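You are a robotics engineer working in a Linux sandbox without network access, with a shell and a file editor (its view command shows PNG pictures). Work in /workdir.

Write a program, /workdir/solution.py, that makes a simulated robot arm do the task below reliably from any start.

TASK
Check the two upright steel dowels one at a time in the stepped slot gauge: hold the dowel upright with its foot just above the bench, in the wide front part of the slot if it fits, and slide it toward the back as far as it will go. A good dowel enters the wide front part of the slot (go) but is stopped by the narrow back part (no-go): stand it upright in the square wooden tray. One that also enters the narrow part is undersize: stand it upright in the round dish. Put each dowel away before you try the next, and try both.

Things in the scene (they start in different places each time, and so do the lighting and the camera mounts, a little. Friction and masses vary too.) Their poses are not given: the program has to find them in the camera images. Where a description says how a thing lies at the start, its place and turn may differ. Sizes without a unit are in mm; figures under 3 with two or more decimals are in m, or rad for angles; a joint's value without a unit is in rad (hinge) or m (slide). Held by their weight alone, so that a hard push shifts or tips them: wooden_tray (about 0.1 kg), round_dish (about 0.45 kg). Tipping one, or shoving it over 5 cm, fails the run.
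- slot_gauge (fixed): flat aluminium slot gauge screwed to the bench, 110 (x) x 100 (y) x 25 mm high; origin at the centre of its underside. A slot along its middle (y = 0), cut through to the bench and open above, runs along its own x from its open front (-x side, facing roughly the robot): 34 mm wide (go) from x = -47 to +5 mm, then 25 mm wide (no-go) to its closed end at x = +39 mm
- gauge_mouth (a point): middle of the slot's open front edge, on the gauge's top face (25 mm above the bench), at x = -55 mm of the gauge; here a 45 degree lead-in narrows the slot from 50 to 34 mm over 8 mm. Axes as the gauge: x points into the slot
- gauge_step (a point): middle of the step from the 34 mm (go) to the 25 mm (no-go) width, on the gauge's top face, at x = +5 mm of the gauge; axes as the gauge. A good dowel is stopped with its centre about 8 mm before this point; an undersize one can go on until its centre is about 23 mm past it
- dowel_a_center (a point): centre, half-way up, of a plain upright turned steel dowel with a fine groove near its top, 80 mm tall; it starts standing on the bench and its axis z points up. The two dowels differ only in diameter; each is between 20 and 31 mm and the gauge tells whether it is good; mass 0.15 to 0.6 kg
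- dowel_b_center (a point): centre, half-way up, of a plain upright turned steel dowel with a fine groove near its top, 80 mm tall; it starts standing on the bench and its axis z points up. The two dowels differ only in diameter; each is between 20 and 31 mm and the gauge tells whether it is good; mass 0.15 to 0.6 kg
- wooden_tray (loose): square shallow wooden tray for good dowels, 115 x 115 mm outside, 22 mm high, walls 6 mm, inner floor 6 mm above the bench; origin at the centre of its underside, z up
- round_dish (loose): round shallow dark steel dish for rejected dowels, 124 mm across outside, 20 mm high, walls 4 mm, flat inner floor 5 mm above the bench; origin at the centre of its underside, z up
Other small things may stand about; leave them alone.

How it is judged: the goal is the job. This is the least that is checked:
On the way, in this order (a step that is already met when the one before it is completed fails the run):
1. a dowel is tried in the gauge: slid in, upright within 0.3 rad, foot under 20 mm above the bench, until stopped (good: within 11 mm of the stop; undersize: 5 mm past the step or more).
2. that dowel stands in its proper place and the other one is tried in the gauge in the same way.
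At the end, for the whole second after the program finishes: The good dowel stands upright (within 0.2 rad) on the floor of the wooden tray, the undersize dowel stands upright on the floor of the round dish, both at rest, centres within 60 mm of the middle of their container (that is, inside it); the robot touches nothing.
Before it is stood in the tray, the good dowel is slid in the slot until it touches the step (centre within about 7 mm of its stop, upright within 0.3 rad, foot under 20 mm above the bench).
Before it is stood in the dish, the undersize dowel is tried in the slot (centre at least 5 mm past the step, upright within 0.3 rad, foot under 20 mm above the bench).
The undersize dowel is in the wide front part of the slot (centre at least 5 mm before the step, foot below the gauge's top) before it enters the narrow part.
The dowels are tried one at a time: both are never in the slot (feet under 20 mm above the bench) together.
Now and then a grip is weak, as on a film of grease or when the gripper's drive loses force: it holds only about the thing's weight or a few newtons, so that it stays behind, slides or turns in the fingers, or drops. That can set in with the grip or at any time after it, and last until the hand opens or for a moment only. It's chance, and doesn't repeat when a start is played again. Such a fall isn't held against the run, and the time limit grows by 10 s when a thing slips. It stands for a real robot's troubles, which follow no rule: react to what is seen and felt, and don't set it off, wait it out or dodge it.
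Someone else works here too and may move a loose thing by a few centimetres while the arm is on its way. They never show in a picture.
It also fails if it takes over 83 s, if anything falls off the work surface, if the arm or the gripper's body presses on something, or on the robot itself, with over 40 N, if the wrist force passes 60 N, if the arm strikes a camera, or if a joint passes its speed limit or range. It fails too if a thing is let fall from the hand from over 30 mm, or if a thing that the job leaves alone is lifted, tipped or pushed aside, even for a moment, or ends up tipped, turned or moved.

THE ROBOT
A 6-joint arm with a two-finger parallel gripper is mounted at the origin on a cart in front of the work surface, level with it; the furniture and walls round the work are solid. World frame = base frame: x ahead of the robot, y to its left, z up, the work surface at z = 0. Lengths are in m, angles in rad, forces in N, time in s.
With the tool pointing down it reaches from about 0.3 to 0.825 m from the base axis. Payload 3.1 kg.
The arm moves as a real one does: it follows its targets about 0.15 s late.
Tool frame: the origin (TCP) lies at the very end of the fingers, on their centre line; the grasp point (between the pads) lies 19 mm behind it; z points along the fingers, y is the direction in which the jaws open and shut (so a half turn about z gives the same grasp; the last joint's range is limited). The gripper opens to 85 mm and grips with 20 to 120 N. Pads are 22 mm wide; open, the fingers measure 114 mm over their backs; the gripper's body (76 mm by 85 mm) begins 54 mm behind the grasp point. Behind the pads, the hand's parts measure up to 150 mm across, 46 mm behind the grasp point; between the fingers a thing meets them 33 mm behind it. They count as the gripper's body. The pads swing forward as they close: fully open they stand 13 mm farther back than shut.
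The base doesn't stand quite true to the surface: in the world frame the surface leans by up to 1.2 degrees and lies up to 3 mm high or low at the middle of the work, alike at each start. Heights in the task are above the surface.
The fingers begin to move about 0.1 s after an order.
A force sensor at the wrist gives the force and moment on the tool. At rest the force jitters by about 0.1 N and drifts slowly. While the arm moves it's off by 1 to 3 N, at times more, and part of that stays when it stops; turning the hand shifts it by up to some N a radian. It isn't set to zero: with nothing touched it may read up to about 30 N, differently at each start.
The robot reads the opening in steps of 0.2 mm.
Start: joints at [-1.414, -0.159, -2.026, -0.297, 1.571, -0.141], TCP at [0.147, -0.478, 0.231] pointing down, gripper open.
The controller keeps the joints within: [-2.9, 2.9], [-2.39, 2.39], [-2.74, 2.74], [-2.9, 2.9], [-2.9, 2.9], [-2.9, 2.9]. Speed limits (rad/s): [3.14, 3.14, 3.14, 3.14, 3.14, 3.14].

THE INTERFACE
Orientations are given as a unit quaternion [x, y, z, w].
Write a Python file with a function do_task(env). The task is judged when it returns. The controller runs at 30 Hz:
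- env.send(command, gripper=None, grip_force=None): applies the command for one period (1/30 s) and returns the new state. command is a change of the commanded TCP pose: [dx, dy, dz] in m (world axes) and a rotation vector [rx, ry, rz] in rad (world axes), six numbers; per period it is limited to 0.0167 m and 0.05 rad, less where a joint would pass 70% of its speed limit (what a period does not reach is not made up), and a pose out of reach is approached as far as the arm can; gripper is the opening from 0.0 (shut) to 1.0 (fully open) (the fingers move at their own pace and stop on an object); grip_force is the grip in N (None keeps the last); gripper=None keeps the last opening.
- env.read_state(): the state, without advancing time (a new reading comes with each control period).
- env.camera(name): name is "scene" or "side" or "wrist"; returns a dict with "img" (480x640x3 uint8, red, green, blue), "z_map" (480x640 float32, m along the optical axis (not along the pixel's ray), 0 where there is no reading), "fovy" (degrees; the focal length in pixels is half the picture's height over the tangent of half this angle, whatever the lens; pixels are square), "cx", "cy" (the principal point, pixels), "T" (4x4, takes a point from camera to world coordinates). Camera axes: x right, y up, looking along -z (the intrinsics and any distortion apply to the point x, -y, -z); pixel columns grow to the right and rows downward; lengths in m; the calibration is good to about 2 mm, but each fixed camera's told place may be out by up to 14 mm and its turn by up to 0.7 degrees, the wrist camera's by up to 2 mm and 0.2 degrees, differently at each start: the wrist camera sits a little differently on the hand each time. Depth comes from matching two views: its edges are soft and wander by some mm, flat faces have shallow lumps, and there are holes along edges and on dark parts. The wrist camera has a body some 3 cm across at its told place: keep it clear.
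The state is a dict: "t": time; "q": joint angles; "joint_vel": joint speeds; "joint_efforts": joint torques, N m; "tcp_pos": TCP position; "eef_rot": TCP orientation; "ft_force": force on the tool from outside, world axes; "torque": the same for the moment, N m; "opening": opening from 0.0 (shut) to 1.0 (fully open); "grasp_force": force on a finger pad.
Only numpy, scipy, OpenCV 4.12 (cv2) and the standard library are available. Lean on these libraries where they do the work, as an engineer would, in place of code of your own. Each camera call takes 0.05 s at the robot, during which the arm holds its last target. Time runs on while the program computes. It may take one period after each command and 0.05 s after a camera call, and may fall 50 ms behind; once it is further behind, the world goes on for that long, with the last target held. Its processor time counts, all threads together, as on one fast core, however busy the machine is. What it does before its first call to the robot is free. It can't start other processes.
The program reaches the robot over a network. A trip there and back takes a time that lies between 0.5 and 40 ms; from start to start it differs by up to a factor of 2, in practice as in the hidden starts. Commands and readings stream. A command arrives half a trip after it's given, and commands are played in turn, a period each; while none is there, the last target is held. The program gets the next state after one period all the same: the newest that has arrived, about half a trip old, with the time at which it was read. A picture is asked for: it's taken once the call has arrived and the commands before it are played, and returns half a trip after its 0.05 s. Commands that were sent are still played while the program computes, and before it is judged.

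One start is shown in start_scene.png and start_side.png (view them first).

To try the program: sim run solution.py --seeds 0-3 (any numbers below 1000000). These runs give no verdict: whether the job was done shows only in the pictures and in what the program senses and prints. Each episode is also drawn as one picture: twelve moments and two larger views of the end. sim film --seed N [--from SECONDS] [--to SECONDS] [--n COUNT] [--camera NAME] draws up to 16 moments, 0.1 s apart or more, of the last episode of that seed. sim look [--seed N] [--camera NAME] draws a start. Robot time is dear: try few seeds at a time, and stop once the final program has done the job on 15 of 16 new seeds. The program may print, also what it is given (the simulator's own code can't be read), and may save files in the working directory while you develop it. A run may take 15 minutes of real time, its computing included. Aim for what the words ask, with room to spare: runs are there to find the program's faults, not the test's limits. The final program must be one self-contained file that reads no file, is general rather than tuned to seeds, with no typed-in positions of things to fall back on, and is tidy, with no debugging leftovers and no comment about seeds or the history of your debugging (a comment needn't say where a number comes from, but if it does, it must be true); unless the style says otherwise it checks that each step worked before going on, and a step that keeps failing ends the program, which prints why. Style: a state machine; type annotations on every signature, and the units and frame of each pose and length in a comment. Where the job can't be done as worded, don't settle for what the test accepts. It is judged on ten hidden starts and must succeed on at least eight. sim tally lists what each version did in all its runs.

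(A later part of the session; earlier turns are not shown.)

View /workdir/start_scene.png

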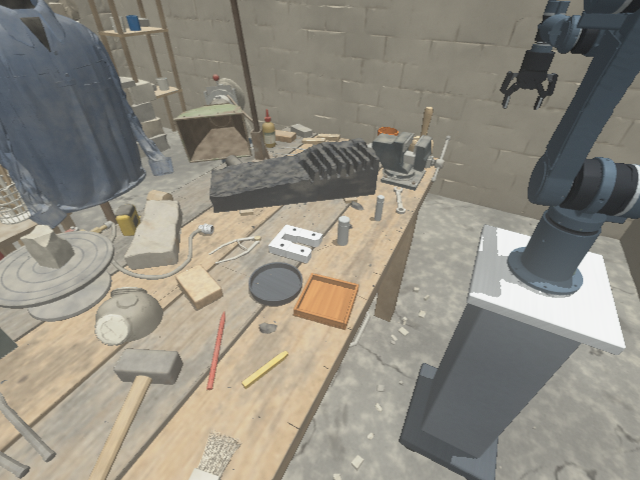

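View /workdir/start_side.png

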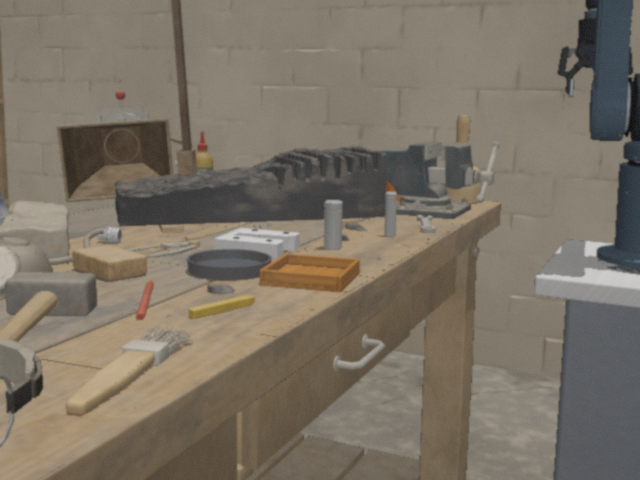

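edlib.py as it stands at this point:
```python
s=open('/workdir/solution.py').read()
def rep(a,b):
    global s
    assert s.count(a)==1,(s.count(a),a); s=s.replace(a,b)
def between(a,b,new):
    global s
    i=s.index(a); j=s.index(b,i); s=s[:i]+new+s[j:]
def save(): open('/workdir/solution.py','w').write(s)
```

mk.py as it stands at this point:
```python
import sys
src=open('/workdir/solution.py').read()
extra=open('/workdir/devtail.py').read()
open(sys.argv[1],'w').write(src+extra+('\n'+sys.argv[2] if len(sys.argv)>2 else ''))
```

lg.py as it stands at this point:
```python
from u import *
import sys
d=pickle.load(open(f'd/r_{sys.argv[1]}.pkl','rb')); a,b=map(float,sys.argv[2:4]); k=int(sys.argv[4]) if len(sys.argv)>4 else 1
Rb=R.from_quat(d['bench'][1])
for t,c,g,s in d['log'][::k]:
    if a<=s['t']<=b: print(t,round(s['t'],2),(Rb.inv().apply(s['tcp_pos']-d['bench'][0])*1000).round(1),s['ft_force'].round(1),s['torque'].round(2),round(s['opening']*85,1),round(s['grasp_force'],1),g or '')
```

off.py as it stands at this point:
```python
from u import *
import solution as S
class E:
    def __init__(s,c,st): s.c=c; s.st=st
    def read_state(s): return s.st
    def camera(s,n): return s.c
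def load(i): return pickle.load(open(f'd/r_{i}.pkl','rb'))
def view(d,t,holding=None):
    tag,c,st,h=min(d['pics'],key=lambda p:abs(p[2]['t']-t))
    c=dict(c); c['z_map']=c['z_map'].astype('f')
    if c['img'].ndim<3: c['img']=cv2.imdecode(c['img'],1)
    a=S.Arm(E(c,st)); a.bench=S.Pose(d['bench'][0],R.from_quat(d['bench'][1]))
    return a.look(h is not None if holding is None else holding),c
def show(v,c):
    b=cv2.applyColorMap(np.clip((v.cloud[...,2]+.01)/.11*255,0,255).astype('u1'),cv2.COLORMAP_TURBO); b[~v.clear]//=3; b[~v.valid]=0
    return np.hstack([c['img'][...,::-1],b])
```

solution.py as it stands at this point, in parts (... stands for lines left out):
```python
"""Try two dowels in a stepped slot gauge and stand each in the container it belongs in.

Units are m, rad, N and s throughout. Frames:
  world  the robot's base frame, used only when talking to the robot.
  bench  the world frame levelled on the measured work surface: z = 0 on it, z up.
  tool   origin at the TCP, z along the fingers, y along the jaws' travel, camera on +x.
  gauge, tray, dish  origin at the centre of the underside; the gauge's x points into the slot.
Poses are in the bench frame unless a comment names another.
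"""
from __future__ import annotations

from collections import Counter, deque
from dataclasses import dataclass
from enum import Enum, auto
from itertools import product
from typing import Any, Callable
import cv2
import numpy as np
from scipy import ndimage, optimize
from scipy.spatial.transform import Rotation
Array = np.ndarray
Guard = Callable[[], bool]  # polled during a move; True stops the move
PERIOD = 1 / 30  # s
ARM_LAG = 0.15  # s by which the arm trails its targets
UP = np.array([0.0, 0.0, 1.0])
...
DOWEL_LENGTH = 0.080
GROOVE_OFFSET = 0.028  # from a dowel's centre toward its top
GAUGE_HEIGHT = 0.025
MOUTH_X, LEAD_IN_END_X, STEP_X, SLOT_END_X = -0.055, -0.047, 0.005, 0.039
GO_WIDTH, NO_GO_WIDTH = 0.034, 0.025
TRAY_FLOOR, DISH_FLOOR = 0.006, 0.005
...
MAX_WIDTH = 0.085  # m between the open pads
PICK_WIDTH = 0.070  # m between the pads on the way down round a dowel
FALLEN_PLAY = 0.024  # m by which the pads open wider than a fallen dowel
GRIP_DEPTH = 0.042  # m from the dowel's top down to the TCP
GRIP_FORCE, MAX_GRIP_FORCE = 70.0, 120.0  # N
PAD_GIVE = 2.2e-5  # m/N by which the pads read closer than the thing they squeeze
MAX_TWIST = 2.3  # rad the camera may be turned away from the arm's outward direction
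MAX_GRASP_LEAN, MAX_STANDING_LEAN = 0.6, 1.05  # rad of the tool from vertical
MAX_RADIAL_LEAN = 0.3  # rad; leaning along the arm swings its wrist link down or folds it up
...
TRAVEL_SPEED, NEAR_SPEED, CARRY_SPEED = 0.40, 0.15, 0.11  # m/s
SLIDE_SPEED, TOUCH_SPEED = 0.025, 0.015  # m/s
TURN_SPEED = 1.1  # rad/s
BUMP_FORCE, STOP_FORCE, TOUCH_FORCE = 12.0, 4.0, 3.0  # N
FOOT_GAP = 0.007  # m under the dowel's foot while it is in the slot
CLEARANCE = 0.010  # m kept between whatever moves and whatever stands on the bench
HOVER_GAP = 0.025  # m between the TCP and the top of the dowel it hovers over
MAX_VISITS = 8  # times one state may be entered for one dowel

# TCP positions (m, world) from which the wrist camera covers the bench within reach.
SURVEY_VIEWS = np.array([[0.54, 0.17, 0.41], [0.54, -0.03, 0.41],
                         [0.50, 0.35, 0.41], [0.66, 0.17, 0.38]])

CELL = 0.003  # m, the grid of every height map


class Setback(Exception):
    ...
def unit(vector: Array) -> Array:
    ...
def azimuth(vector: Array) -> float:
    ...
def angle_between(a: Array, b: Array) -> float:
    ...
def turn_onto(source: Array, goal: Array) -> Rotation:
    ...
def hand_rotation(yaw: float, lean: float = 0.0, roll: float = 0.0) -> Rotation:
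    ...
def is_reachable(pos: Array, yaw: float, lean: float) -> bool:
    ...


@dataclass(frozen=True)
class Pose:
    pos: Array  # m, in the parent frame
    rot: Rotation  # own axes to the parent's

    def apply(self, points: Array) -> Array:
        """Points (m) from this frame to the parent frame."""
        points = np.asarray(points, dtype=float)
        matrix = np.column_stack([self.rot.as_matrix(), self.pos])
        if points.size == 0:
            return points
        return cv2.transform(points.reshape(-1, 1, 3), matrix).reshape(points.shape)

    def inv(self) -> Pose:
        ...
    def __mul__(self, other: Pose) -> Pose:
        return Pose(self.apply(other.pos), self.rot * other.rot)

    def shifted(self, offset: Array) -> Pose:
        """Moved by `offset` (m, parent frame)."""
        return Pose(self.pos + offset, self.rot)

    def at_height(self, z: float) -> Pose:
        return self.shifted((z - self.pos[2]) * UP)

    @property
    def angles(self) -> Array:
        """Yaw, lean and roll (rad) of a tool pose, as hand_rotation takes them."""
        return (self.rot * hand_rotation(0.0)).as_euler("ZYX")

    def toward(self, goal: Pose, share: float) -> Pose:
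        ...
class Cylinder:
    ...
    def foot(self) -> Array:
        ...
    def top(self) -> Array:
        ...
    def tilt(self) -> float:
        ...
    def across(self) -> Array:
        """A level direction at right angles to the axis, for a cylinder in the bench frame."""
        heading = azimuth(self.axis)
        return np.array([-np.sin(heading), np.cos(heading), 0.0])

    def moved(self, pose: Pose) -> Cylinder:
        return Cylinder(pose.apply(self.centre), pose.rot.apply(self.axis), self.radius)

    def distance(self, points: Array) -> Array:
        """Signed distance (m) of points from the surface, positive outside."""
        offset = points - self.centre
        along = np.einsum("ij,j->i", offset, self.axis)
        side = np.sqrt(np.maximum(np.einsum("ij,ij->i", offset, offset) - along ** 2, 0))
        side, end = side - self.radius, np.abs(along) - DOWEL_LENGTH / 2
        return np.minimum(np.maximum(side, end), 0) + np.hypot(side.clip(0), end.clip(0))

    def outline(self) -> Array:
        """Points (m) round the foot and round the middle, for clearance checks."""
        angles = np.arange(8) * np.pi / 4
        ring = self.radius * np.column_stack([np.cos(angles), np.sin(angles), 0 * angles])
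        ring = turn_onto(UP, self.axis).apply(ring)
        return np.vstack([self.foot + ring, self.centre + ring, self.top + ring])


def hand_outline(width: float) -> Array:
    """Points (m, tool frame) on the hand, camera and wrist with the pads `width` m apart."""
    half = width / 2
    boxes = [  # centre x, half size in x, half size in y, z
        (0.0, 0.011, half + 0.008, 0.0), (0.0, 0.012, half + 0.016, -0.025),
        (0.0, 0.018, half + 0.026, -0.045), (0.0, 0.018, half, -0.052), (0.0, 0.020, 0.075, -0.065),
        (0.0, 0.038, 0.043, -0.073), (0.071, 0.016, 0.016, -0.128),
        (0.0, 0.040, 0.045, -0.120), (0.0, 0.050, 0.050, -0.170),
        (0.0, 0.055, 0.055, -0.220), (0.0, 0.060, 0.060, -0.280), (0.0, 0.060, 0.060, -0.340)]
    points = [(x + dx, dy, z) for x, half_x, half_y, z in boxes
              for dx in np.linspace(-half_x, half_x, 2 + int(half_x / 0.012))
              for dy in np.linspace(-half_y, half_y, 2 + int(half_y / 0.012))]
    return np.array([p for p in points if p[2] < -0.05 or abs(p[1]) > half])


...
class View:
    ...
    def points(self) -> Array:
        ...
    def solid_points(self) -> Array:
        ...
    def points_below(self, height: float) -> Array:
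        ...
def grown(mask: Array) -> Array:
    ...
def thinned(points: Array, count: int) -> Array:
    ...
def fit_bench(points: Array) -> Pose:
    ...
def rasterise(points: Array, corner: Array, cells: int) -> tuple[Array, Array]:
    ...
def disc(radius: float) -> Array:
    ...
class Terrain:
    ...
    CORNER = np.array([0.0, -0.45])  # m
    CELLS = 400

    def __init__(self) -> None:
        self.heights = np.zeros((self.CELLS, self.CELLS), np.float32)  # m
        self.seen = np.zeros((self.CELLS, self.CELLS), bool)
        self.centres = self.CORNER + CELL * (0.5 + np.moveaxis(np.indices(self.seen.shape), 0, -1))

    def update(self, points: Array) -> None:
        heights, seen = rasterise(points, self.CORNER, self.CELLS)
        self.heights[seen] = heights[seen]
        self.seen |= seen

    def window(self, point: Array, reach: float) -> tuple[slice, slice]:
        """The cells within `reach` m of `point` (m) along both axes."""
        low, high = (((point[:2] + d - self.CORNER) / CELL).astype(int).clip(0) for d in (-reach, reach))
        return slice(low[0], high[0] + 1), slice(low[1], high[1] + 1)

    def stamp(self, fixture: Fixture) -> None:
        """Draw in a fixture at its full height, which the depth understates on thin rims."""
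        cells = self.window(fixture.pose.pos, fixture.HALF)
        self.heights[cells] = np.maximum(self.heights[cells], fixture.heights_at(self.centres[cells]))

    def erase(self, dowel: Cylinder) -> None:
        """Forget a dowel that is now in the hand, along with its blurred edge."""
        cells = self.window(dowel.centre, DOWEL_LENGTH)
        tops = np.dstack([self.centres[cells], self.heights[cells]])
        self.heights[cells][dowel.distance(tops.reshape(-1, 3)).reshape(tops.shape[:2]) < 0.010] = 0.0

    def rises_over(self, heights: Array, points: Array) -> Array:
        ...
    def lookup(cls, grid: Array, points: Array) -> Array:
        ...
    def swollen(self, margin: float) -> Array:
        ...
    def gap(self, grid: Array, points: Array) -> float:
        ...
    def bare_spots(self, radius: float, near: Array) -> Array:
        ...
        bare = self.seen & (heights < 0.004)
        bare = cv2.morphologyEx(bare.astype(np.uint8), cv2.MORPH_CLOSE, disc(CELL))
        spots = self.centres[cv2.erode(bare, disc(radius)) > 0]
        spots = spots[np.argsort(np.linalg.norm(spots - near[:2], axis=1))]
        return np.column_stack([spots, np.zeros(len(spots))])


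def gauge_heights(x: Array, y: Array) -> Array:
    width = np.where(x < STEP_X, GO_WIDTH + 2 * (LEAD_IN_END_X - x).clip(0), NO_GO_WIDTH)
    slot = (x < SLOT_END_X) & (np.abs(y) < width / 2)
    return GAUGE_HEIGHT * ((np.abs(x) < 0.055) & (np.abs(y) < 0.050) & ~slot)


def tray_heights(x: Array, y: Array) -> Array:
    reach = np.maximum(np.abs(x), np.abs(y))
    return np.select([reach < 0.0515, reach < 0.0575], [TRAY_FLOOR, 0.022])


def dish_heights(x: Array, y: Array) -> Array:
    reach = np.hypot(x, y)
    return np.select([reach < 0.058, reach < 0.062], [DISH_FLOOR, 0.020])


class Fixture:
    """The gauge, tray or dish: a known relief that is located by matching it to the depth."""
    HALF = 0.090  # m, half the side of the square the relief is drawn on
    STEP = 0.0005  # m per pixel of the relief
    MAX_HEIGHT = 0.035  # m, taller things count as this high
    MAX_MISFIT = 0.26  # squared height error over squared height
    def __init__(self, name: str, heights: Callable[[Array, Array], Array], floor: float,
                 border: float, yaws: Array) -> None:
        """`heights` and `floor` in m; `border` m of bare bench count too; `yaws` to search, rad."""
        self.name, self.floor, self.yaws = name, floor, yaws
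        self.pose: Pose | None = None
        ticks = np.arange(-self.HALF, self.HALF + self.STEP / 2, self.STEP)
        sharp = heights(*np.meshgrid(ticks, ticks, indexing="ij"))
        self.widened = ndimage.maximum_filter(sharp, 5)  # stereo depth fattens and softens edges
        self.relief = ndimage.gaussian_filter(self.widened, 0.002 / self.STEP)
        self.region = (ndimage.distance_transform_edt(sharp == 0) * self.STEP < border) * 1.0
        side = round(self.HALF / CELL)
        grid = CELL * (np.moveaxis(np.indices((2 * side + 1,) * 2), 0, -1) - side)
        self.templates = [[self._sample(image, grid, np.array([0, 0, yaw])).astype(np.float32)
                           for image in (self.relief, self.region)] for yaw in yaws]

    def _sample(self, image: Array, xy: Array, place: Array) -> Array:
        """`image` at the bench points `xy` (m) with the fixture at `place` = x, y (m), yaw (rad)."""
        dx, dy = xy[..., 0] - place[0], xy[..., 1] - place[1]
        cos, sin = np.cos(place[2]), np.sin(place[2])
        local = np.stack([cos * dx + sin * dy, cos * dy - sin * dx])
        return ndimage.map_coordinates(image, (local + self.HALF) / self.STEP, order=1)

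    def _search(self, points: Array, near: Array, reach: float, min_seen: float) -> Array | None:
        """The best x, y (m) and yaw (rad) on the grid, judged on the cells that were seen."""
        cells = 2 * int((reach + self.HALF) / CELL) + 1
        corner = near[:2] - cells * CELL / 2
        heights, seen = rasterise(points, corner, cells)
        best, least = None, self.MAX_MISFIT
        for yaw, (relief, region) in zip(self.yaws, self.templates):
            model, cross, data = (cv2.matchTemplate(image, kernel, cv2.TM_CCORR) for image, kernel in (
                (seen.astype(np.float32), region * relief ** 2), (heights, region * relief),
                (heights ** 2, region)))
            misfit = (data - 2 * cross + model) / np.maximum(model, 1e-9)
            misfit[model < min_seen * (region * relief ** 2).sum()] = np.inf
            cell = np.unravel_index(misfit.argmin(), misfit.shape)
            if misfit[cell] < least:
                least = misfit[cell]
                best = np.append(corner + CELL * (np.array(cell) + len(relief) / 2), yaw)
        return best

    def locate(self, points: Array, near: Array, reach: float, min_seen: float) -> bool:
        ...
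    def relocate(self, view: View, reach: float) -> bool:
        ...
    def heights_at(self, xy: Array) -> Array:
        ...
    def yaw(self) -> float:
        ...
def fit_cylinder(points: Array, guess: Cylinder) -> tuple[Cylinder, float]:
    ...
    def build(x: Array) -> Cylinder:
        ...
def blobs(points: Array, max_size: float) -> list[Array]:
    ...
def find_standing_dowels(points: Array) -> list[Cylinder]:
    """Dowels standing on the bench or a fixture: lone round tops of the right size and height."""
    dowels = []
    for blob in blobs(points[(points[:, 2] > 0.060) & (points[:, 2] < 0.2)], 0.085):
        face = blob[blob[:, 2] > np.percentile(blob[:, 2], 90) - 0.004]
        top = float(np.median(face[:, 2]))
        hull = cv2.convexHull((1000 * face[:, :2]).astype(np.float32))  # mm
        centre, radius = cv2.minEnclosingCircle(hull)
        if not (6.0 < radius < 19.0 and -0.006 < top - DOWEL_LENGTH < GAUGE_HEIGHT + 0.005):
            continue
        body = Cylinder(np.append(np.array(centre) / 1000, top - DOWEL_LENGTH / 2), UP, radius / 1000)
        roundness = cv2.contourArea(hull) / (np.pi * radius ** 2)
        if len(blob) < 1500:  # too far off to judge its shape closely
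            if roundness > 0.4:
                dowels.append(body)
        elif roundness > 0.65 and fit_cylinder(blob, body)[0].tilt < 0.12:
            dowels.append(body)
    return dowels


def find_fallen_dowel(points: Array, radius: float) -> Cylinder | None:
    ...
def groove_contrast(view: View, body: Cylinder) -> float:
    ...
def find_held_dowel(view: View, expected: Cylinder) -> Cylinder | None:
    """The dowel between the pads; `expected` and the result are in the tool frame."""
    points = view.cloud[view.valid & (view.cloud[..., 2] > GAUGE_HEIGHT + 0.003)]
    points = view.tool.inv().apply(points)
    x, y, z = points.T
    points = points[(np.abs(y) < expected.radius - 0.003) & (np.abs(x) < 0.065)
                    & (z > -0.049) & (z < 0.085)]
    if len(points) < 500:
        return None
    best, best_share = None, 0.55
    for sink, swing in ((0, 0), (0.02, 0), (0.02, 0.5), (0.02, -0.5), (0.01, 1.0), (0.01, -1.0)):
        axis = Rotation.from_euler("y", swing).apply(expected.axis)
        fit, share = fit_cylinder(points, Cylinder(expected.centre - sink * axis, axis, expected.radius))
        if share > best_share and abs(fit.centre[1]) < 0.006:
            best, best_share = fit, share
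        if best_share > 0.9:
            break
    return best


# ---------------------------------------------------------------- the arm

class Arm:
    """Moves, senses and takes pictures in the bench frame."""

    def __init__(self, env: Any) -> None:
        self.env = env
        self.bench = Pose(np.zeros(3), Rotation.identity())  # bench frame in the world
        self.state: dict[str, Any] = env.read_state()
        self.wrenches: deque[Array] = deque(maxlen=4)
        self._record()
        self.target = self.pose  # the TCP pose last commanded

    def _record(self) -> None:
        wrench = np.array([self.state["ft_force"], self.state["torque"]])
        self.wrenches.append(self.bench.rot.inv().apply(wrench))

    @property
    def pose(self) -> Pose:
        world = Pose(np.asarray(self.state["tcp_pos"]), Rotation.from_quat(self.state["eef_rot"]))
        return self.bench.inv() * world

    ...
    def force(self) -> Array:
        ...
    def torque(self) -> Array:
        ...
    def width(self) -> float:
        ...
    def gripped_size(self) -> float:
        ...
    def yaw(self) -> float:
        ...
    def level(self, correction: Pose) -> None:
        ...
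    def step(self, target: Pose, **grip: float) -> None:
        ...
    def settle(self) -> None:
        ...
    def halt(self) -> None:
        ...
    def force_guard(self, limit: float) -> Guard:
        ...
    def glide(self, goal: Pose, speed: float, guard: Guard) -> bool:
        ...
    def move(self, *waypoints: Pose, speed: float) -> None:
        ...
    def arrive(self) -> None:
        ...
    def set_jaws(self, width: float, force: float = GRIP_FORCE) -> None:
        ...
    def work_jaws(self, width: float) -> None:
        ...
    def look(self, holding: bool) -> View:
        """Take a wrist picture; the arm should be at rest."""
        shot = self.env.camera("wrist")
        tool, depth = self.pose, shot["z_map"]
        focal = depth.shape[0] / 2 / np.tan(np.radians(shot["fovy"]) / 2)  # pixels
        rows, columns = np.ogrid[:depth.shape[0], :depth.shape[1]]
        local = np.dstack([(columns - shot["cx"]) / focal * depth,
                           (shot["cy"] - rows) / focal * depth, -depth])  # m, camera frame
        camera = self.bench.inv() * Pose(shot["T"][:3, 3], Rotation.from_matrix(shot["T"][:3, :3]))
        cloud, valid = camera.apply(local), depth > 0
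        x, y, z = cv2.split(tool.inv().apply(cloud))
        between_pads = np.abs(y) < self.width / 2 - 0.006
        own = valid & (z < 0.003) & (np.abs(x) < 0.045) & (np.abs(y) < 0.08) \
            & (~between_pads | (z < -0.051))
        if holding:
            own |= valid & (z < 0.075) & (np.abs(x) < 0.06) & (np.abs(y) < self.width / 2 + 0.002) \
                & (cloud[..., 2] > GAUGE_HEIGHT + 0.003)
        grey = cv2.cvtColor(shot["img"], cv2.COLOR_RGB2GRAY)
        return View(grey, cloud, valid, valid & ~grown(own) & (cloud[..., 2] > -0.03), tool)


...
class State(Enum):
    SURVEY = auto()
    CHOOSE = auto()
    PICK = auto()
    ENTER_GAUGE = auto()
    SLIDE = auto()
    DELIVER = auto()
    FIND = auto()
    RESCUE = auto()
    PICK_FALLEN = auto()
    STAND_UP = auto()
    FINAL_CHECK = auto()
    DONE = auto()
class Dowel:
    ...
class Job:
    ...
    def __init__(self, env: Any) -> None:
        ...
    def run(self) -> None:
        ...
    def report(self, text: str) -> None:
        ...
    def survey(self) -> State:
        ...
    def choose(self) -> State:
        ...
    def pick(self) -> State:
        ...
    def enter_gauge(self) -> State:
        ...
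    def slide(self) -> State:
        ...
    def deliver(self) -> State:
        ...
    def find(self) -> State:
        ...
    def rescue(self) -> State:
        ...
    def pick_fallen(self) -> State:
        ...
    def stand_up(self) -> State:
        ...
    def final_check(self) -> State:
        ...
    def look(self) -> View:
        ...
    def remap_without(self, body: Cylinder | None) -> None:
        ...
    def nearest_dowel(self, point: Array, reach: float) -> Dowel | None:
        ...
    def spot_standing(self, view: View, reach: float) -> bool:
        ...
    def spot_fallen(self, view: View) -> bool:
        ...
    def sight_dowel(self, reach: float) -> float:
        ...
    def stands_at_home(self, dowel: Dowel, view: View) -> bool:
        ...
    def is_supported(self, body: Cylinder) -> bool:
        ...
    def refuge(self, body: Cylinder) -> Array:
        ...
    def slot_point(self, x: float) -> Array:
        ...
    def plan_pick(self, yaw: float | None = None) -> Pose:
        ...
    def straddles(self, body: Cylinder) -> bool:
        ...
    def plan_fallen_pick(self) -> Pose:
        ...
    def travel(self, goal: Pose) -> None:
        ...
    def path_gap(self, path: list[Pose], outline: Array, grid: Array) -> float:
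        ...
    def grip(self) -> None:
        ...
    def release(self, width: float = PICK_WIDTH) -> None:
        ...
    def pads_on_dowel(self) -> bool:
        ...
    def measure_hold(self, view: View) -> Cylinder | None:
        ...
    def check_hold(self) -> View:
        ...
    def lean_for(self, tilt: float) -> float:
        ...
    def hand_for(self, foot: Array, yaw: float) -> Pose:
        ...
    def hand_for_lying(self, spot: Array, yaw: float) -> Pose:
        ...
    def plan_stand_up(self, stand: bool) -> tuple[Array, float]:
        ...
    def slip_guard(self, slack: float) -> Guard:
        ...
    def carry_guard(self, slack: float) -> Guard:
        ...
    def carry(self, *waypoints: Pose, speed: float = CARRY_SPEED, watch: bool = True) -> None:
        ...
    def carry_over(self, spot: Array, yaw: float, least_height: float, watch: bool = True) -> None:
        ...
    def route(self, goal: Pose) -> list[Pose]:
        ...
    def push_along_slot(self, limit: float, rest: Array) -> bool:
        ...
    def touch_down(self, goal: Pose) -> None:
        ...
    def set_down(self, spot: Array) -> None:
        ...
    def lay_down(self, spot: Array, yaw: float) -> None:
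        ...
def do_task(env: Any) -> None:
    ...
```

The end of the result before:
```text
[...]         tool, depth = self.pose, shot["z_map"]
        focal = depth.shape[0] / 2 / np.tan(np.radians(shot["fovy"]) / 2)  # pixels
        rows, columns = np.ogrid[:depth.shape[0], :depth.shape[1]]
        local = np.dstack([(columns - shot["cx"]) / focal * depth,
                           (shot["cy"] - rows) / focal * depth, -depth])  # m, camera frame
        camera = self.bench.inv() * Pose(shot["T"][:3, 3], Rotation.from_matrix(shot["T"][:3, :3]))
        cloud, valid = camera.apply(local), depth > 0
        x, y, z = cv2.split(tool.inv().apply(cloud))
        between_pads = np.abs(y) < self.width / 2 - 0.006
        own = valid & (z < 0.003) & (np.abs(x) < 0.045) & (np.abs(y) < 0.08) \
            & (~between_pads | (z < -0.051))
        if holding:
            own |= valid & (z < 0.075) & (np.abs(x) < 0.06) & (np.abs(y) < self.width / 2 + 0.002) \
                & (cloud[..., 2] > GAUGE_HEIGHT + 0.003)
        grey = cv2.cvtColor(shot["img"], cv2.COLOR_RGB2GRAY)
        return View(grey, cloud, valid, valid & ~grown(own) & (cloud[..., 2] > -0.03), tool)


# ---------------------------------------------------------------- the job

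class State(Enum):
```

```bash
cd /workdir; cat > ed.py <<'E'
from edlib import *
between("        low, high = (((point","        return slice(low",'''        low = ((point[:2] - reach - self.CORNER) / CELL).astype(int).clip(0, self.CELLS - 1)
        high = ((point[:2] + reach - self.CORNER) / CELL).astype(int).clip(0, self.CELLS - 1)
''')
rep("        self.heights[cells] = np.maximum(self.heights[cells], fixture.heights_at(self.centres[cells]))","        relief = fixture.heights_at(self.centres[cells])\n        self.heights[cells] = np.maximum(self.heights[cells], relief)")
rep("        self.heights[cells][dowel.distance(tops.reshape(-1, 3)).reshape(tops.shape[:2]) < 0.010] = 0.0","        distance = dowel.distance(tops.reshape(-1, 3)).reshape(tops.shape[:2])\n        self.heights[cells][distance < 0.010] = 0.0")
rep("`image` at the bench points `xy` (m) with the fixture at `place` = x, y (m), yaw (rad).","`image` at bench points `xy` (m) with the fixture at `place` = x, y (m), yaw (rad).")
between("            model, cross, data = (","            misfit = (data",'''            model = cv2.matchTemplate(seen.astype(np.float32), region * relief ** 2, cv2.TM_CCORR)
            cross = cv2.matchTemplate(heights, region * relief, cv2.TM_CCORR)
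            data = cv2.matchTemplate(heights ** 2, region, cv2.TM_CCORR)
''')
rep("        body = Cylinder(np.append(np.array(centre) / 1000, top - DOWEL_LENGTH / 2), UP, radius / 1000)","        middle = np.append(np.array(centre) / 1000, top - DOWEL_LENGTH / 2)  # m\n        body = Cylinder(middle, UP, radius / 1000)")
rep("        fit, share = fit_cylinder(points, Cylinder(expected.centre - sink * axis, axis, expected.radius))","        guess = Cylinder(expected.centre - sink * axis, axis, expected.radius)\n        fit, share = fit_cylinder(points, guess)")
rep("    for sink, swing in ((0, 0)","    # Guesses: how far (m) it has slid toward its foot, and swung (rad) about the jaws' axis.\n    for sink, swing in ((0, 0)")
rep("    x, y, z = points.T\n","    x, y, z = points.T  # m, tool frame\n")
rep("cv2.split(tool.inv().apply(cloud))","cv2.split(tool.inv().apply(cloud))  # m, tool frame")
rep("# TCP positions (m, world) from","# TCP positions (m; world until the bench frame is measured, bench after that)\n# from")
rep("Points (m) round the foot and round the middle, for clearance checks.","Rings of eight points (m) round the foot, the middle and the top.")
rep("    boxes = [  # centre x, half size in x, half size in y, z","    boxes = [  # cross-sections from the fingertips back: centre x, half sizes in x and y, z")
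rep("def gauge_heights(x: Array, y: Array) -> Array:\n","def gauge_heights(x: Array, y: Array) -> Array:\n    \"\"\"Height (m) of the gauge at x, y (m, gauge frame).\"\"\"\n")
rep("def tray_heights(x: Array, y: Array) -> Array:\n","def tray_heights(x: Array, y: Array) -> Array:\n    \"\"\"Height (m) of the tray at x, y (m, tray frame).\"\"\"\n")
rep("def dish_heights(x: Array, y: Array) -> Array:\n","def dish_heights(x: Array, y: Array) -> Array:\n    \"\"\"Height (m) of the dish at x, y (m, dish frame).\"\"\"\n")
rep("        self.pose: Pose | None = None\n","        self.pose: Pose | None = None  # bench frame; None until it has been seen\n")
rep("    def at_height(self, z: float) -> Pose:\n","    def at_height(self, z: float) -> Pose:\n        \"\"\"Moved straight up or down to `z` (m, parent frame).\"\"\"\n")
rep("    def pose(self) -> Pose:\n        world","    def pose(self) -> Pose:\n        \"\"\"The measured TCP pose (m, bench frame).\"\"\"\n        world")
rep("    def update(self, points: Array) -> None:\n","    def update(self, points: Array) -> None:\n        \"\"\"Overwrite the cells that `points` (m) fall in.\"\"\"\n")
rep("points: Array) -> Array:\n        index = np.floor((points[..., :2] - cls","points: Array) -> Array:\n        \"\"\"The values of a map `grid` under `points` (m).\"\"\"\n        index = np.floor((points[..., :2] - cls")
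rep("Poses are in the bench frame unless a comment names another.","Poses and points are in the bench frame, and bare lengths in m, unless a comment says otherwise.")
save()
E
python3 ed.py; awk 'length>100{print FNR": "$0}' solution.py; rm d/r_*; python3 mk.py dev.py; sim run dev.py --seeds 10-13
```

```text
seed 10: ran (45.01 s, 1.77 s of it while the program computed)
  peaks (forces smoothed over 0.04 s; joint_speed as a share of its limit): {'wrist_N': 10.78, 'joint_speed': 0.41}
  printed:
      7.8 s  holding a dowel 20.8 mm across, 2.4 N
     15.1 s  stopped +23.7 mm from the step: undersize
     22.1 s  its dowel stands 1 mm from the dish's middle
     27.0 s  holding a dowel 30.1 mm across, 4.1 N
     33.8 s  stopped -8.5 mm from the step: good
     41.4 s  its dowel stands 2 mm from the tray's middle
     43.3 s  its dowel stands 2 mm from the dish's middle
     43.3 s  its dowel stands 3 mm from the tray's middle
     43.3 s  both dowels are tried and stand where they belong
    survey@0.0 choose@2.9 pick@2.9 enter_gauge@7.8 slide@9.7 deliver@15.9 (halt 21.2) find@22.1 choose@22.1 pick@22.1 enter_gauge@27.0 slide@29.9 deliver@34.7 (halt 40.6) find@41.4 choose@41.4 final_check@41.4
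    gauge (array([0.584, 0.138]), -0.21) [array([0.432, 0.369]), array([0.582, 0.323])]
    /workdir/d/r_2.pkl
seed 11: ran (45.11 s, 1.55 s of it while the program computed)
  peaks (forces smoothed over 0.04 s; joint_speed as a share of its limit): {'wrist_N': 9.44, 'joint_speed': 0.43}
  printed:
      7.7 s  holding a dowel 30.1 mm across, 4.5 N
     14.1 s  stopped -7.8 mm from the step: good
     20.8 s  its dowel stands 3 mm from the tray's middle
     25.9 s  holding a dowel 20.8 mm across, 1.5 N
     34.9 s  stopped +23.5 mm from the step: undersize
     41.5 s  its dowel stands 1 mm from the dish's middle
     43.3 s  its dowel stands 3 mm from the tray's middle
     43.3 s  its dowel stands 1 mm from the dish's middle
     43.3 s  both dowels are tried and stand where they belong
    survey@0.0 choose@2.9 pick@2.9 enter_gauge@7.7 slide@10.0 deliver@14.9 (halt 20.0) find@20.8 choose@20.8 pick@20.8 enter_gauge@25.9 slide@29.2 deliver@35.7 (halt 40.7) find@41.5 choose@41.5 final_check@41.5
    gauge (array([0.602, 0.168]), -0.28) [array([0.428, 0.317]), array([0.604, 0.329])]
    /workdir/d/r_1.pkl
seed 12: ran (43.42 s, 1.43 s of it while the program computed)
  peaks (forces smoothed over 0.04 s; joint_speed as a share of its limit): {'wrist_N': 10.22, 'joint_speed': 0.42}
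  printed:
      7.8 s  holding a dowel 20.8 mm across, 2.8 N
     15.6 s  stopped +24.2 mm from the step: undersize
     21.6 s  its dowel stands 2 mm from the dish's middle
     26.5 s  holding a dowel 30.1 mm across, 5.4 N
     33.6 s  stopped -8.8 mm from the step: good
     39.9 s  its dowel stands 2 mm from the tray's middle
     41.8 s  its dowel stands 1 mm from the dish's middle
     41.8 s  its dowel stands 4 mm from the tray's middle
     41.8 s  both dowels are tried and stand where they belong
    survey@0.0 choose@2.9 pick@2.9 enter_gauge@7.8 slide@10.1 deliver@16.3 (halt 20.7) find@21.5 choose@21.6 pick@21.6 enter_gauge@26.5 slide@30.1 deliver@34.5 (halt 39.1) find@39.8 choose@39.9 final_check@39.9
    gauge (array([0.537, 0.196]), -0.19) [array([0.455, 0.355]), array([0.604, 0.333])]
    /workdir/d/r_0.pkl
seed 13: ran (45.83 s, 1.49 s of it while the program computed)
  peaks (forces smoothed over 0.04 s; joint_speed as a share of its limit): {'wrist_N': 9.85, 'joint_speed': 0.4}; upsets: ['dowel_a was moved 32 mm at 4.0 s']
  printed:
      8.8 s  holding a dowel 20.8 mm across, 2.5 N
     16.4 s  stopped +23.6 mm from the step: undersize
     23.1 s  its dowel stands 1 mm from the dish's middle
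     28.1 s  holding a dowel 30.1 mm across, 5.5 N
     35.5 s  stopped -8.7 mm from the step: good
     42.4 s  its dowel stands 2 mm from the tray's middle
     44.2 s  its dowel stands 1 mm from the dish's middle
     44.2 s  its dowel stands 3 mm from the tray's middle
     44.2 s  both dowels are tried and stand where they belong
    survey@0.0 choose@2.8 pick@2.8 enter_gauge@8.8 slide@11.0 deliver@17.1 (halt 22.3) find@23.1 choose@23.1 pick@23.1 enter_gauge@28.1 slide@31.4 deliver@36.2 (halt 41.6) find@42.3 choose@42.4 final_check@42.4
    gauge (array([0.594, 0.189]), -0.14) [array([0.421, 0.346]), array([0.551, 0.365])]
    /workdir/d/r_3.pkl
seed 10 drawn, picture: /workdir/pics/film_20_10.png
seed 11 drawn, picture: /workdir/pics/film_20_11.png
seed 12 drawn, picture: /workdir/pics/film_20_12.png
seed 13 drawn, picture: /workdir/pics/film_20_13.png
4 run
```

```bash
cd /workdir; cat >> devtail.py <<'E'

def loose(plan):
    st=dict(on=False,done=False)
    def f(rec,c,k):
        j=rec.job
        if not st['done'] and not st['on'] and j.held is not None and plan(j,rec.tag):
            st['on']=True; st['w']=(2*j.held.radius+.0002)/.085; print('INJECT loose',rec.tag,j.arm.state['t'],j.arm.pose.pos.round(3)); k=dict(gripper=st['w'])
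        elif st['on'] and 'gripper' in k:
            if k['gripper']>.5: st['on']=False; st['done']=True
            else: k=dict(gripper=st['w'])
        return c,k
    return f
def plan4(j,tag):
    x=j.gauge.pose.pos[0]; p=j.arm.pose.pos; hd=np.linalg.norm((p-j.dowel.home.pose.pos)[:2]) if j.dowel.home else 9
    if x<.55: return tag=='deliver' and hd<.075
    if x<.589: return tag=='slide' and j.gauge.pose.inv().apply(p)[0]>-.03
    if x<.598: return tag=='enter_gauge' and j.dowel is j.dowels[1] and np.linalg.norm((p-j.dowel.body.centre)[:2])>.03
    return tag=='deliver' and hd<.085
E
python3 mk.py dev2.py "FAULT=loose(plan4)"; rm d/r_*; sim run dev2.py --seeds 10-13
```

```text
seed 10: ran (51.46 s, 1.9 s of it while the program computed)
  peaks (forces smoothed over 0.04 s; joint_speed as a share of its limit): {'wrist_N': 9.49, 'joint_speed': 0.41}
  printed:
      8.0 s  holding a dowel 20.8 mm across, 2.5 N
    INJECT loose slide 12.2667 [0.555 0.144 0.045]
     12.6 s  SLIDE: the dowel slipped 9 mm and turned 0.02 rad
     15.4 s  holding a dowel 20.8 mm across, 2.8 N
     22.5 s  stopped +22.7 mm from the step: undersize
     29.4 s  its dowel stands 1 mm from the dish's middle
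     34.1 s  holding a dowel 30.1 mm across, 3.8 N
     40.9 s  stopped -8.4 mm from the step: good
     48.1 s  its dowel stands 2 mm from the tray's middle
     49.9 s  its dowel stands 2 mm from the dish's middle
     49.9 s  its dowel stands 4 mm from the tray's middle
     49.9 s  both dowels are tried and stand where they belong
    survey@0.0 choose@2.9 pick@2.9 enter_gauge@8.0 slide@9.8 rescue@12.6 find@13.4 pick@13.5 enter_gauge@15.4 slide@17.4 deliver@23.3 (halt 28.6) find@29.4 choose@29.4 pick@29.4 enter_gauge@34.1 slide@36.9 deliver@41.7 (halt 47.2) find@48.0 choose@48.1 final_check@48.1
    gauge (array([0.584, 0.138]), -0.21) [array([0.432, 0.369]), array([0.581, 0.324])]
    /workdir/d/r_0.pkl
seed 11: ran (53.24 s, 2.17 s of it while the program computed)
  peaks (forces smoothed over 0.04 s; joint_speed as a share of its limit): {'wrist_N': 10.65, 'joint_speed': 0.43}
  printed:
      7.9 s  holding a dowel 30.1 mm across, 4.5 N
     14.4 s  stopped -8.0 mm from the step: good
    INJECT loose deliver 17.2583 [0.492 0.262 0.075]
     18.2 s  DELIVER: the dowel slipped 16 mm and turned 0.01 rad
     24.9 s  holding a dowel 30.1 mm across, 4.6 N
     29.2 s  its dowel stands 1 mm from the tray's middle
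     34.2 s  holding a dowel 20.8 mm across, 1.8 N
     43.1 s  stopped +23.4 mm from the step: undersize
     49.8 s  its dowel stands 1 mm from the dish's middle
     51.6 s  its dowel stands 2 mm from the tray's middle
     51.6 s  its dowel stands 2 mm from the dish's middle
     51.6 s  both dowels are tried and stand where they belong
    survey@0.0 choose@2.9 pick@2.9 enter_gauge@7.9 slide@10.2 deliver@15.2 (halt 17.4) rescue@18.2 find@22.4 pick@22.4 deliver@24.9 (halt 28.4) find@29.1 choose@29.2 pick@29.2 enter_gauge@34.2 slide@37.6 deliver@43.9 (halt 48.9) find@49.7 choose@49.8 final_check@49.8
    gauge (array([0.602, 0.168]), -0.28) [array([0.428, 0.317]), array([0.604, 0.329])]
    /workdir/d/r_1.pkl
seed 12: ran (79.86 s, 3.08 s of it while the program computed)
  peaks (forces smoothed over 0.04 s; joint_speed as a share of its limit): {'wrist_N': 9.21, 'joint_speed': 0.48}
  printed:
      7.7 s  holding a dowel 20.8 mm across, 2.5 N
     15.5 s  stopped +24.5 mm from the step: undersize
    INJECT loose deliver 17.775 [0.583 0.266 0.075]
     18.8 s  DELIVER: the dowel slipped 30 mm and turned 0.09 rad
     24.4 s  the dowel has fallen, 1.57 rad from upright
     26.9 s  the dowel has fallen, 1.58 rad from upright
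     37.1 s  the dowel has fallen, 1.57 rad from upright
     38.4 s  the dowel has fallen, 1.57 rad from upright
     51.8 s  holding a dowel 20.8 mm across, 2.5 N
     56.7 s  its dowel stands 2 mm from the dish's middle
     61.7 s  holding a dowel 30.1 mm across, 5.2 N
     69.1 s  stopped -8.3 mm from the step: good
     76.1 s  its dowel stands 2 mm from the tray's middle
     78.0 s  its dowel stands 2 mm from the dish's middle
     78.0 s  its dowel stands 3 mm from the tray's middle
     78.0 s  both dowels are tried and stand where they belong
    survey@0.0 choose@2.9 pick@2.9 enter_gauge@7.7 slide@9.9 deliver@16.2 (halt 17.9) rescue@18.8 find@23.1 pick_fallen@24.4 stand_up@30.4 (halt 34.7) find@35.3 pick_fallen@37.1 stand_up@41.5 (halt 45.6) find@46.5 pick@46.5 deliver@51.8 (halt 55.9) find@56.7 choose@56.7 pick@56.7 enter_gauge@61.7 slide@65.4 deliver@70.0 (halt 75.3) find@76.1 choose@76.1 final_check@76.1
    gauge (array([0.537, 0.196]), -0.19) [array([0.455, 0.355]), array([0.604, 0.33 ])]
    /workdir/d/r_3.pkl
seed 13: ran (53.95 s, 1.57 s of it while the program computed)
  peaks (forces smoothed over 0.04 s; joint_speed as a share of its limit): {'wrist_N': 11.29, 'joint_speed': 0.4}; upsets: ['dowel_a was moved 32 mm at 4.1 s']
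  printed:
      8.8 s  holding a dowel 20.8 mm across, 2.5 N
     16.7 s  stopped +23.3 mm from the step: undersize
     23.6 s  its dowel stands 2 mm from the dish's middle
     28.6 s  holding a dowel 30.1 mm across, 5.4 N
    INJECT loose enter_gauge 29.4333 [0.463 0.039 0.049]
     30.4 s  ENTER_GAUGE: the dowel slipped 11 mm and turned 0.01 rad
     33.4 s  holding a dowel 30.1 mm across, 5.4 N
     36.2 s  ENTER_GAUGE: the dowel slipped 7 mm and turned 0.01 rad
     39.1 s  holding a dowel 30.1 mm across, 5.4 N
     43.8 s  stopped -8.4 mm from the step: good
     50.7 s  its dowel stands 3 mm from the tray's middle
     52.4 s  its dowel stands 2 mm from the dish's middle
     52.4 s  its dowel stands 4 mm from the tray's middle
     52.4 s  both dowels are tried and stand where they belong
    survey@0.0 choose@2.8 pick@2.8 enter_gauge@8.8 slide@11.1 deliver@17.5 (halt 22.8) find@23.6 choose@23.6 pick@23.6 enter_gauge@28.6 (halt 29.6) rescue@30.4 find@31.1 pick@31.1 enter_gauge@33.4 rescue@36.2 find@36.9 pick@37.0 enter_gauge@39.1 slide@39.7 deliver@44.6 (halt 49.9) find@50.6 choose@50.7 final_check@50.7
    gauge (array([0.593, 0.189]), -0.14) [array([0.42 , 0.346]), array([0.551, 0.365])]
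    /workdir/d/r_2.pkl
seed 10 drawn, picture: /workdir/pics/film_24_10.png
seed 11 drawn, picture: /workdir/pics/film_24_11.png
seed 12 drawn, picture: /workdir/pics/film_24_12.png
seed 13 drawn, picture: /workdir/pics/film_24_13.png
4 run
```

View /workdir/pics/film_24_12.png

```bash
cd /workdir; python3 lg.py 3 17.5 23.2 4; python3 -c "
from off import *
d=load(3); T=[p[2]['t'] for p in d['pics'] if 18<p[2]['t']<47]; print(T)
a=[cv2.resize(view(d,t)[1]['img'][...,::-1],None,fx=.6,fy=.6) for t in T]; a+=[a[0]*0]*(-len(a)%4)
cv2.imwrite('m.png',np.vstack([np.hstack(a[i:i+4]) for i in range(0,len(a),4)]))"
```

View /workdir/m.png

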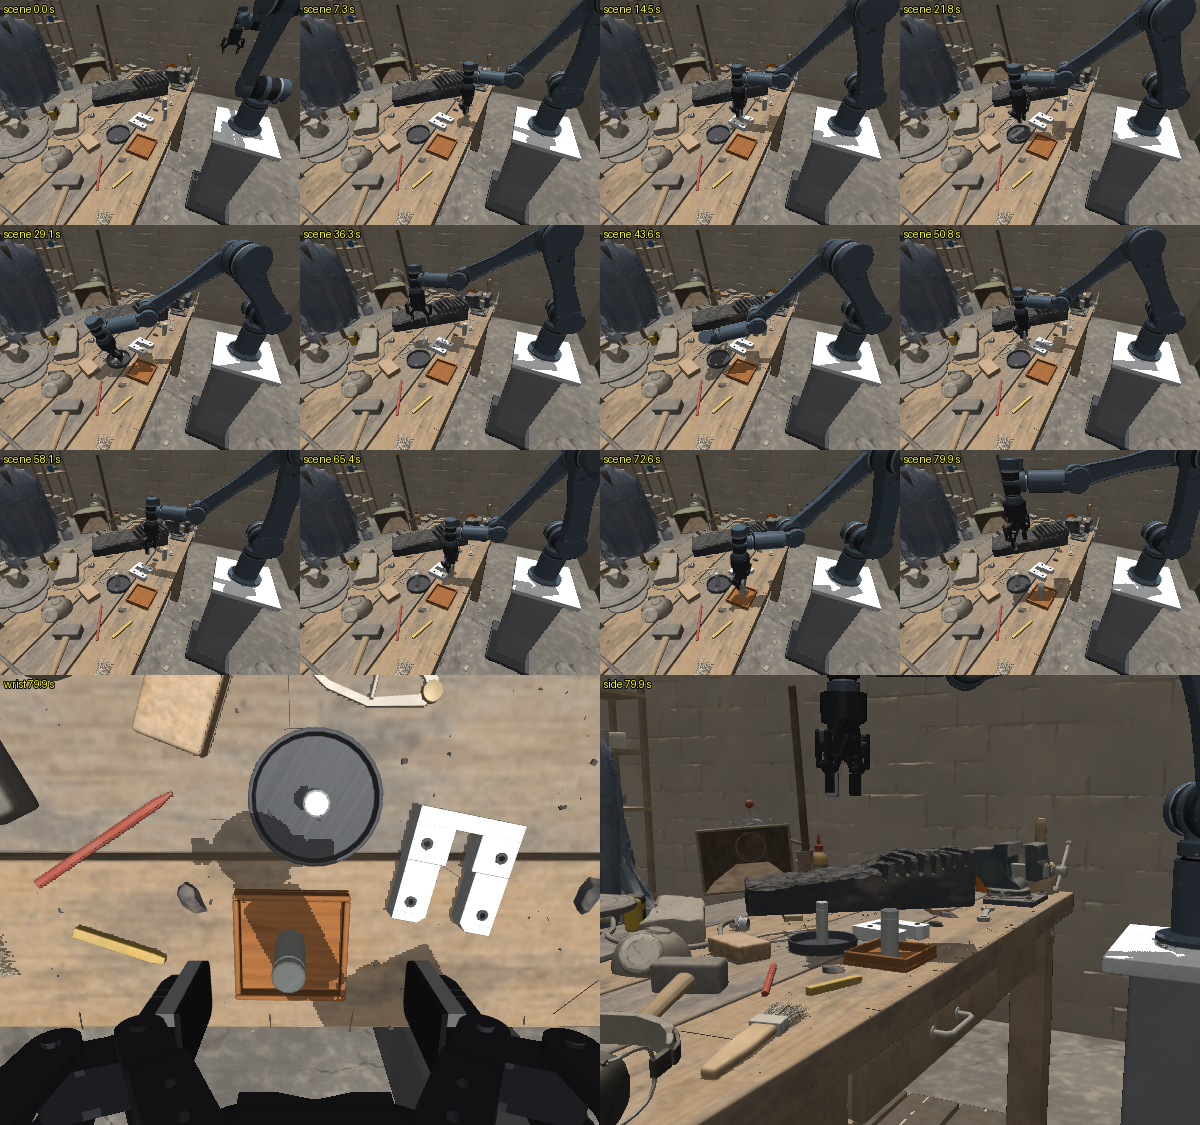

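```text
deliver 17.51 [574.2 239.   75.3] [ 1.2  5.8 -4.2] [-0.3   0.11  0.05] 19.3 68.6 
deliver 17.64 [578.6 252.7  75. ] [ 1.1  5.7 -4.2] [-0.29  0.1   0.06] 19.3 68.6 
deliver 17.77 [583.  266.3  74.9] [ 0.3  5.3 -4.2] [-0.32  0.11  0.06] 19.3 68.6 
deliver 17.91 [587.4 279.9  74.8] [ 1.6  5.8 -3.5] [-0.3   0.11  0.06] 20.4 17.4 
deliver 18.04 [589.1 292.4  76.4] [ 0.4  5.8 -0.4] [-0.29  0.2   0.06] 21.1 0.2 
deliver 18.18 [586.1 289.5  73.4] [2.7 6.4 1.2] [0.04 0.04 0.06] 21.1 3.4 
deliver 18.31 [587.8 281.9  73.5] [2.3 7.8 0.9] [0.13 0.03 0.08] 21.1 3.8 
deliver 18.44 [587.5 280.8  73.7] [ 2.1  7.4 -0.6] [0.06 0.05 0.06] 21.1 3.9 
deliver 18.57 [586.1 282.5  73.7] [ 1.7  6.1 -1.1] [-0.19  0.08  0.06] 21.1 2.6 
deliver 18.71 [586.5 281.4  73.8] [ 2.5  6.8 -2.2] [-0.03  0.08  0.05] 21.1 3.4 
rescue 19.11 [587.2 279.9  74. ] [ 2.   6.9 -3.5] [-0.04  0.08  0.06] 21.1 3.4 
rescue 19.24 [587.4 279.7  75.2] [ 1.7  6.7 -5.1] [-0.13  0.1   0.06] 21.1 3.1 
rescue 19.38 [585.7 279.   82.2] [ 1.7  6.5 -4.3] [-0.02  0.1   0.06] 21.1 3.5 
rescue 19.51 [586.7 279.2  93.2] [ 1.4  5.9 -1.9] [-0.31  0.13  0.06] 21.1 0.5 
rescue 19.64 [591.4 281.4  99.9] [ 1.1  4.9 -1.3] [-0.31  0.18  0.05] 21.1 0.0 
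rescue 19.77 [596.4 287.7 102.1] [ 1.8  5.4 -1.5] [-0.26  0.11  0.04] 21.1 0.0 
rescue 19.91 [592.8 298.3  99.7] [ 2.1  5.9 -1.7] [-0.29  0.12  0.05] 21.1 0.0 
rescue 20.04 [591.  302.4  98.5] [ 1.7  6.5 -0.9] [-0.32  0.1   0.06] 21.1 0.0 
rescue 20.18 [592.5 299.6  98. ] [ 1.8  5.8 -1.1] [-0.31  0.11  0.05] 21.1 0.0 
rescue 20.31 [593.7 297.2  97.7] [ 1.7  6.  -0.9] [-0.3   0.12  0.05] 21.1 0.0 
rescue 20.44 [593.9 296.7  97.7] [ 1.8  6.1 -1. ] [-0.3   0.12  0.06] 21.1 0.0 
rescue 20.57 [594.  296.4  97.6] [ 1.9  6.2 -1.2] [-0.32  0.12  0.06] 21.1 0.0 
rescue 20.71 [593.7 296.3  96.1] [ 1.6  5.9 -1.3] [-0.32  0.11  0.07] 21.1 0.0 
rescue 20.84 [594.9 297.1  92.7] [ 1.7  5.8 -1.2] [-0.31  0.11  0.06] 21.1 0.0 
rescue 20.98 [595.2 298.7  87.3] [ 2.4  6.3 -1. ] [-0.3   0.11  0.06] 21.1 0.0 
rescue 21.11 [593.6 299.1  80.1] [ 1.4  6.  -1.1] [-0.3   0.12  0.05] 21.1 0.0 
rescue 21.24 [593.  299.4  77.7] [ 1.7  5.8 -1.4] [-0.3   0.11  0.05] 21.1 0.0 
rescue 21.38 [592.8 299.5  77.3] [ 1.6  5.9 -1.2] [-0.31  0.11  0.05] 21.1 0.0 
rescue 21.51 [592.7 299.6  77.1] [ 1.8  5.9 -1.3] [-0.3   0.11  0.05] 21.1 0.0 
rescue 21.64 [592.7 299.5  76.6] [ 1.6  5.6 -0.9] [-0.3   0.11  0.06] 21.1 0.0 
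rescue 21.77 [592.6 299.5  75.3] [ 1.3  5.8 -1.2] [-0.31  0.1   0.06] 21.1 0.0 
rescue 21.91 [592.5 299.5  73.3] [ 1.9  6.1 -1.3] [-0.31  0.11  0.05] 21.1 0.0 
rescue 22.04 [592.5 299.5  71.4] [ 1.9  5.9 -1.2] [-0.31  0.11  0.05] 21.1 0.0 
rescue 22.18 [592.5 299.5  69.5] [ 1.7  6.1 -1. ] [-0.31  0.11  0.06] 21.1 0.0 
rescue 22.31 [592.5 299.5  68.3] [ 1.5  6.  -1.3] [-0.31  0.11  0.06] 21.1 0.0 
rescue 22.52 [592.5 299.5  67.9] [ 1.6  6.  -1.4] [-0.31  0.11  0.05] 21.1 0.0 {'gripper': 0.823529411764706, 'grip_force': 70.0}
rescue 22.65 [592.5 299.5  67.9] [ 1.7  6.1 -1.4] [-0.31  0.12  0.06] 26.9 0.0 
rescue 22.78 [592.5 299.5  67.9] [ 1.6  6.  -1.4] [-0.31  0.11  0.05] 46.6 0.0 
rescue 22.92 [592.5 299.5  67.9] [ 1.6  6.  -1.4] [-0.32  0.11  0.06] 66.1 0.0 
rescue 23.05 [592.5 299.5  67.8] [ 1.6  6.  -1.4] [-0.31  0.11  0.06] 70.0 0.0 
[18.775, 18.95, 22.4083, 23.1167, 24.35, 26.9417, 30.4333, 35.3, 37.0833, 38.3667, 41.5333, 45.7, 46.5333]
```

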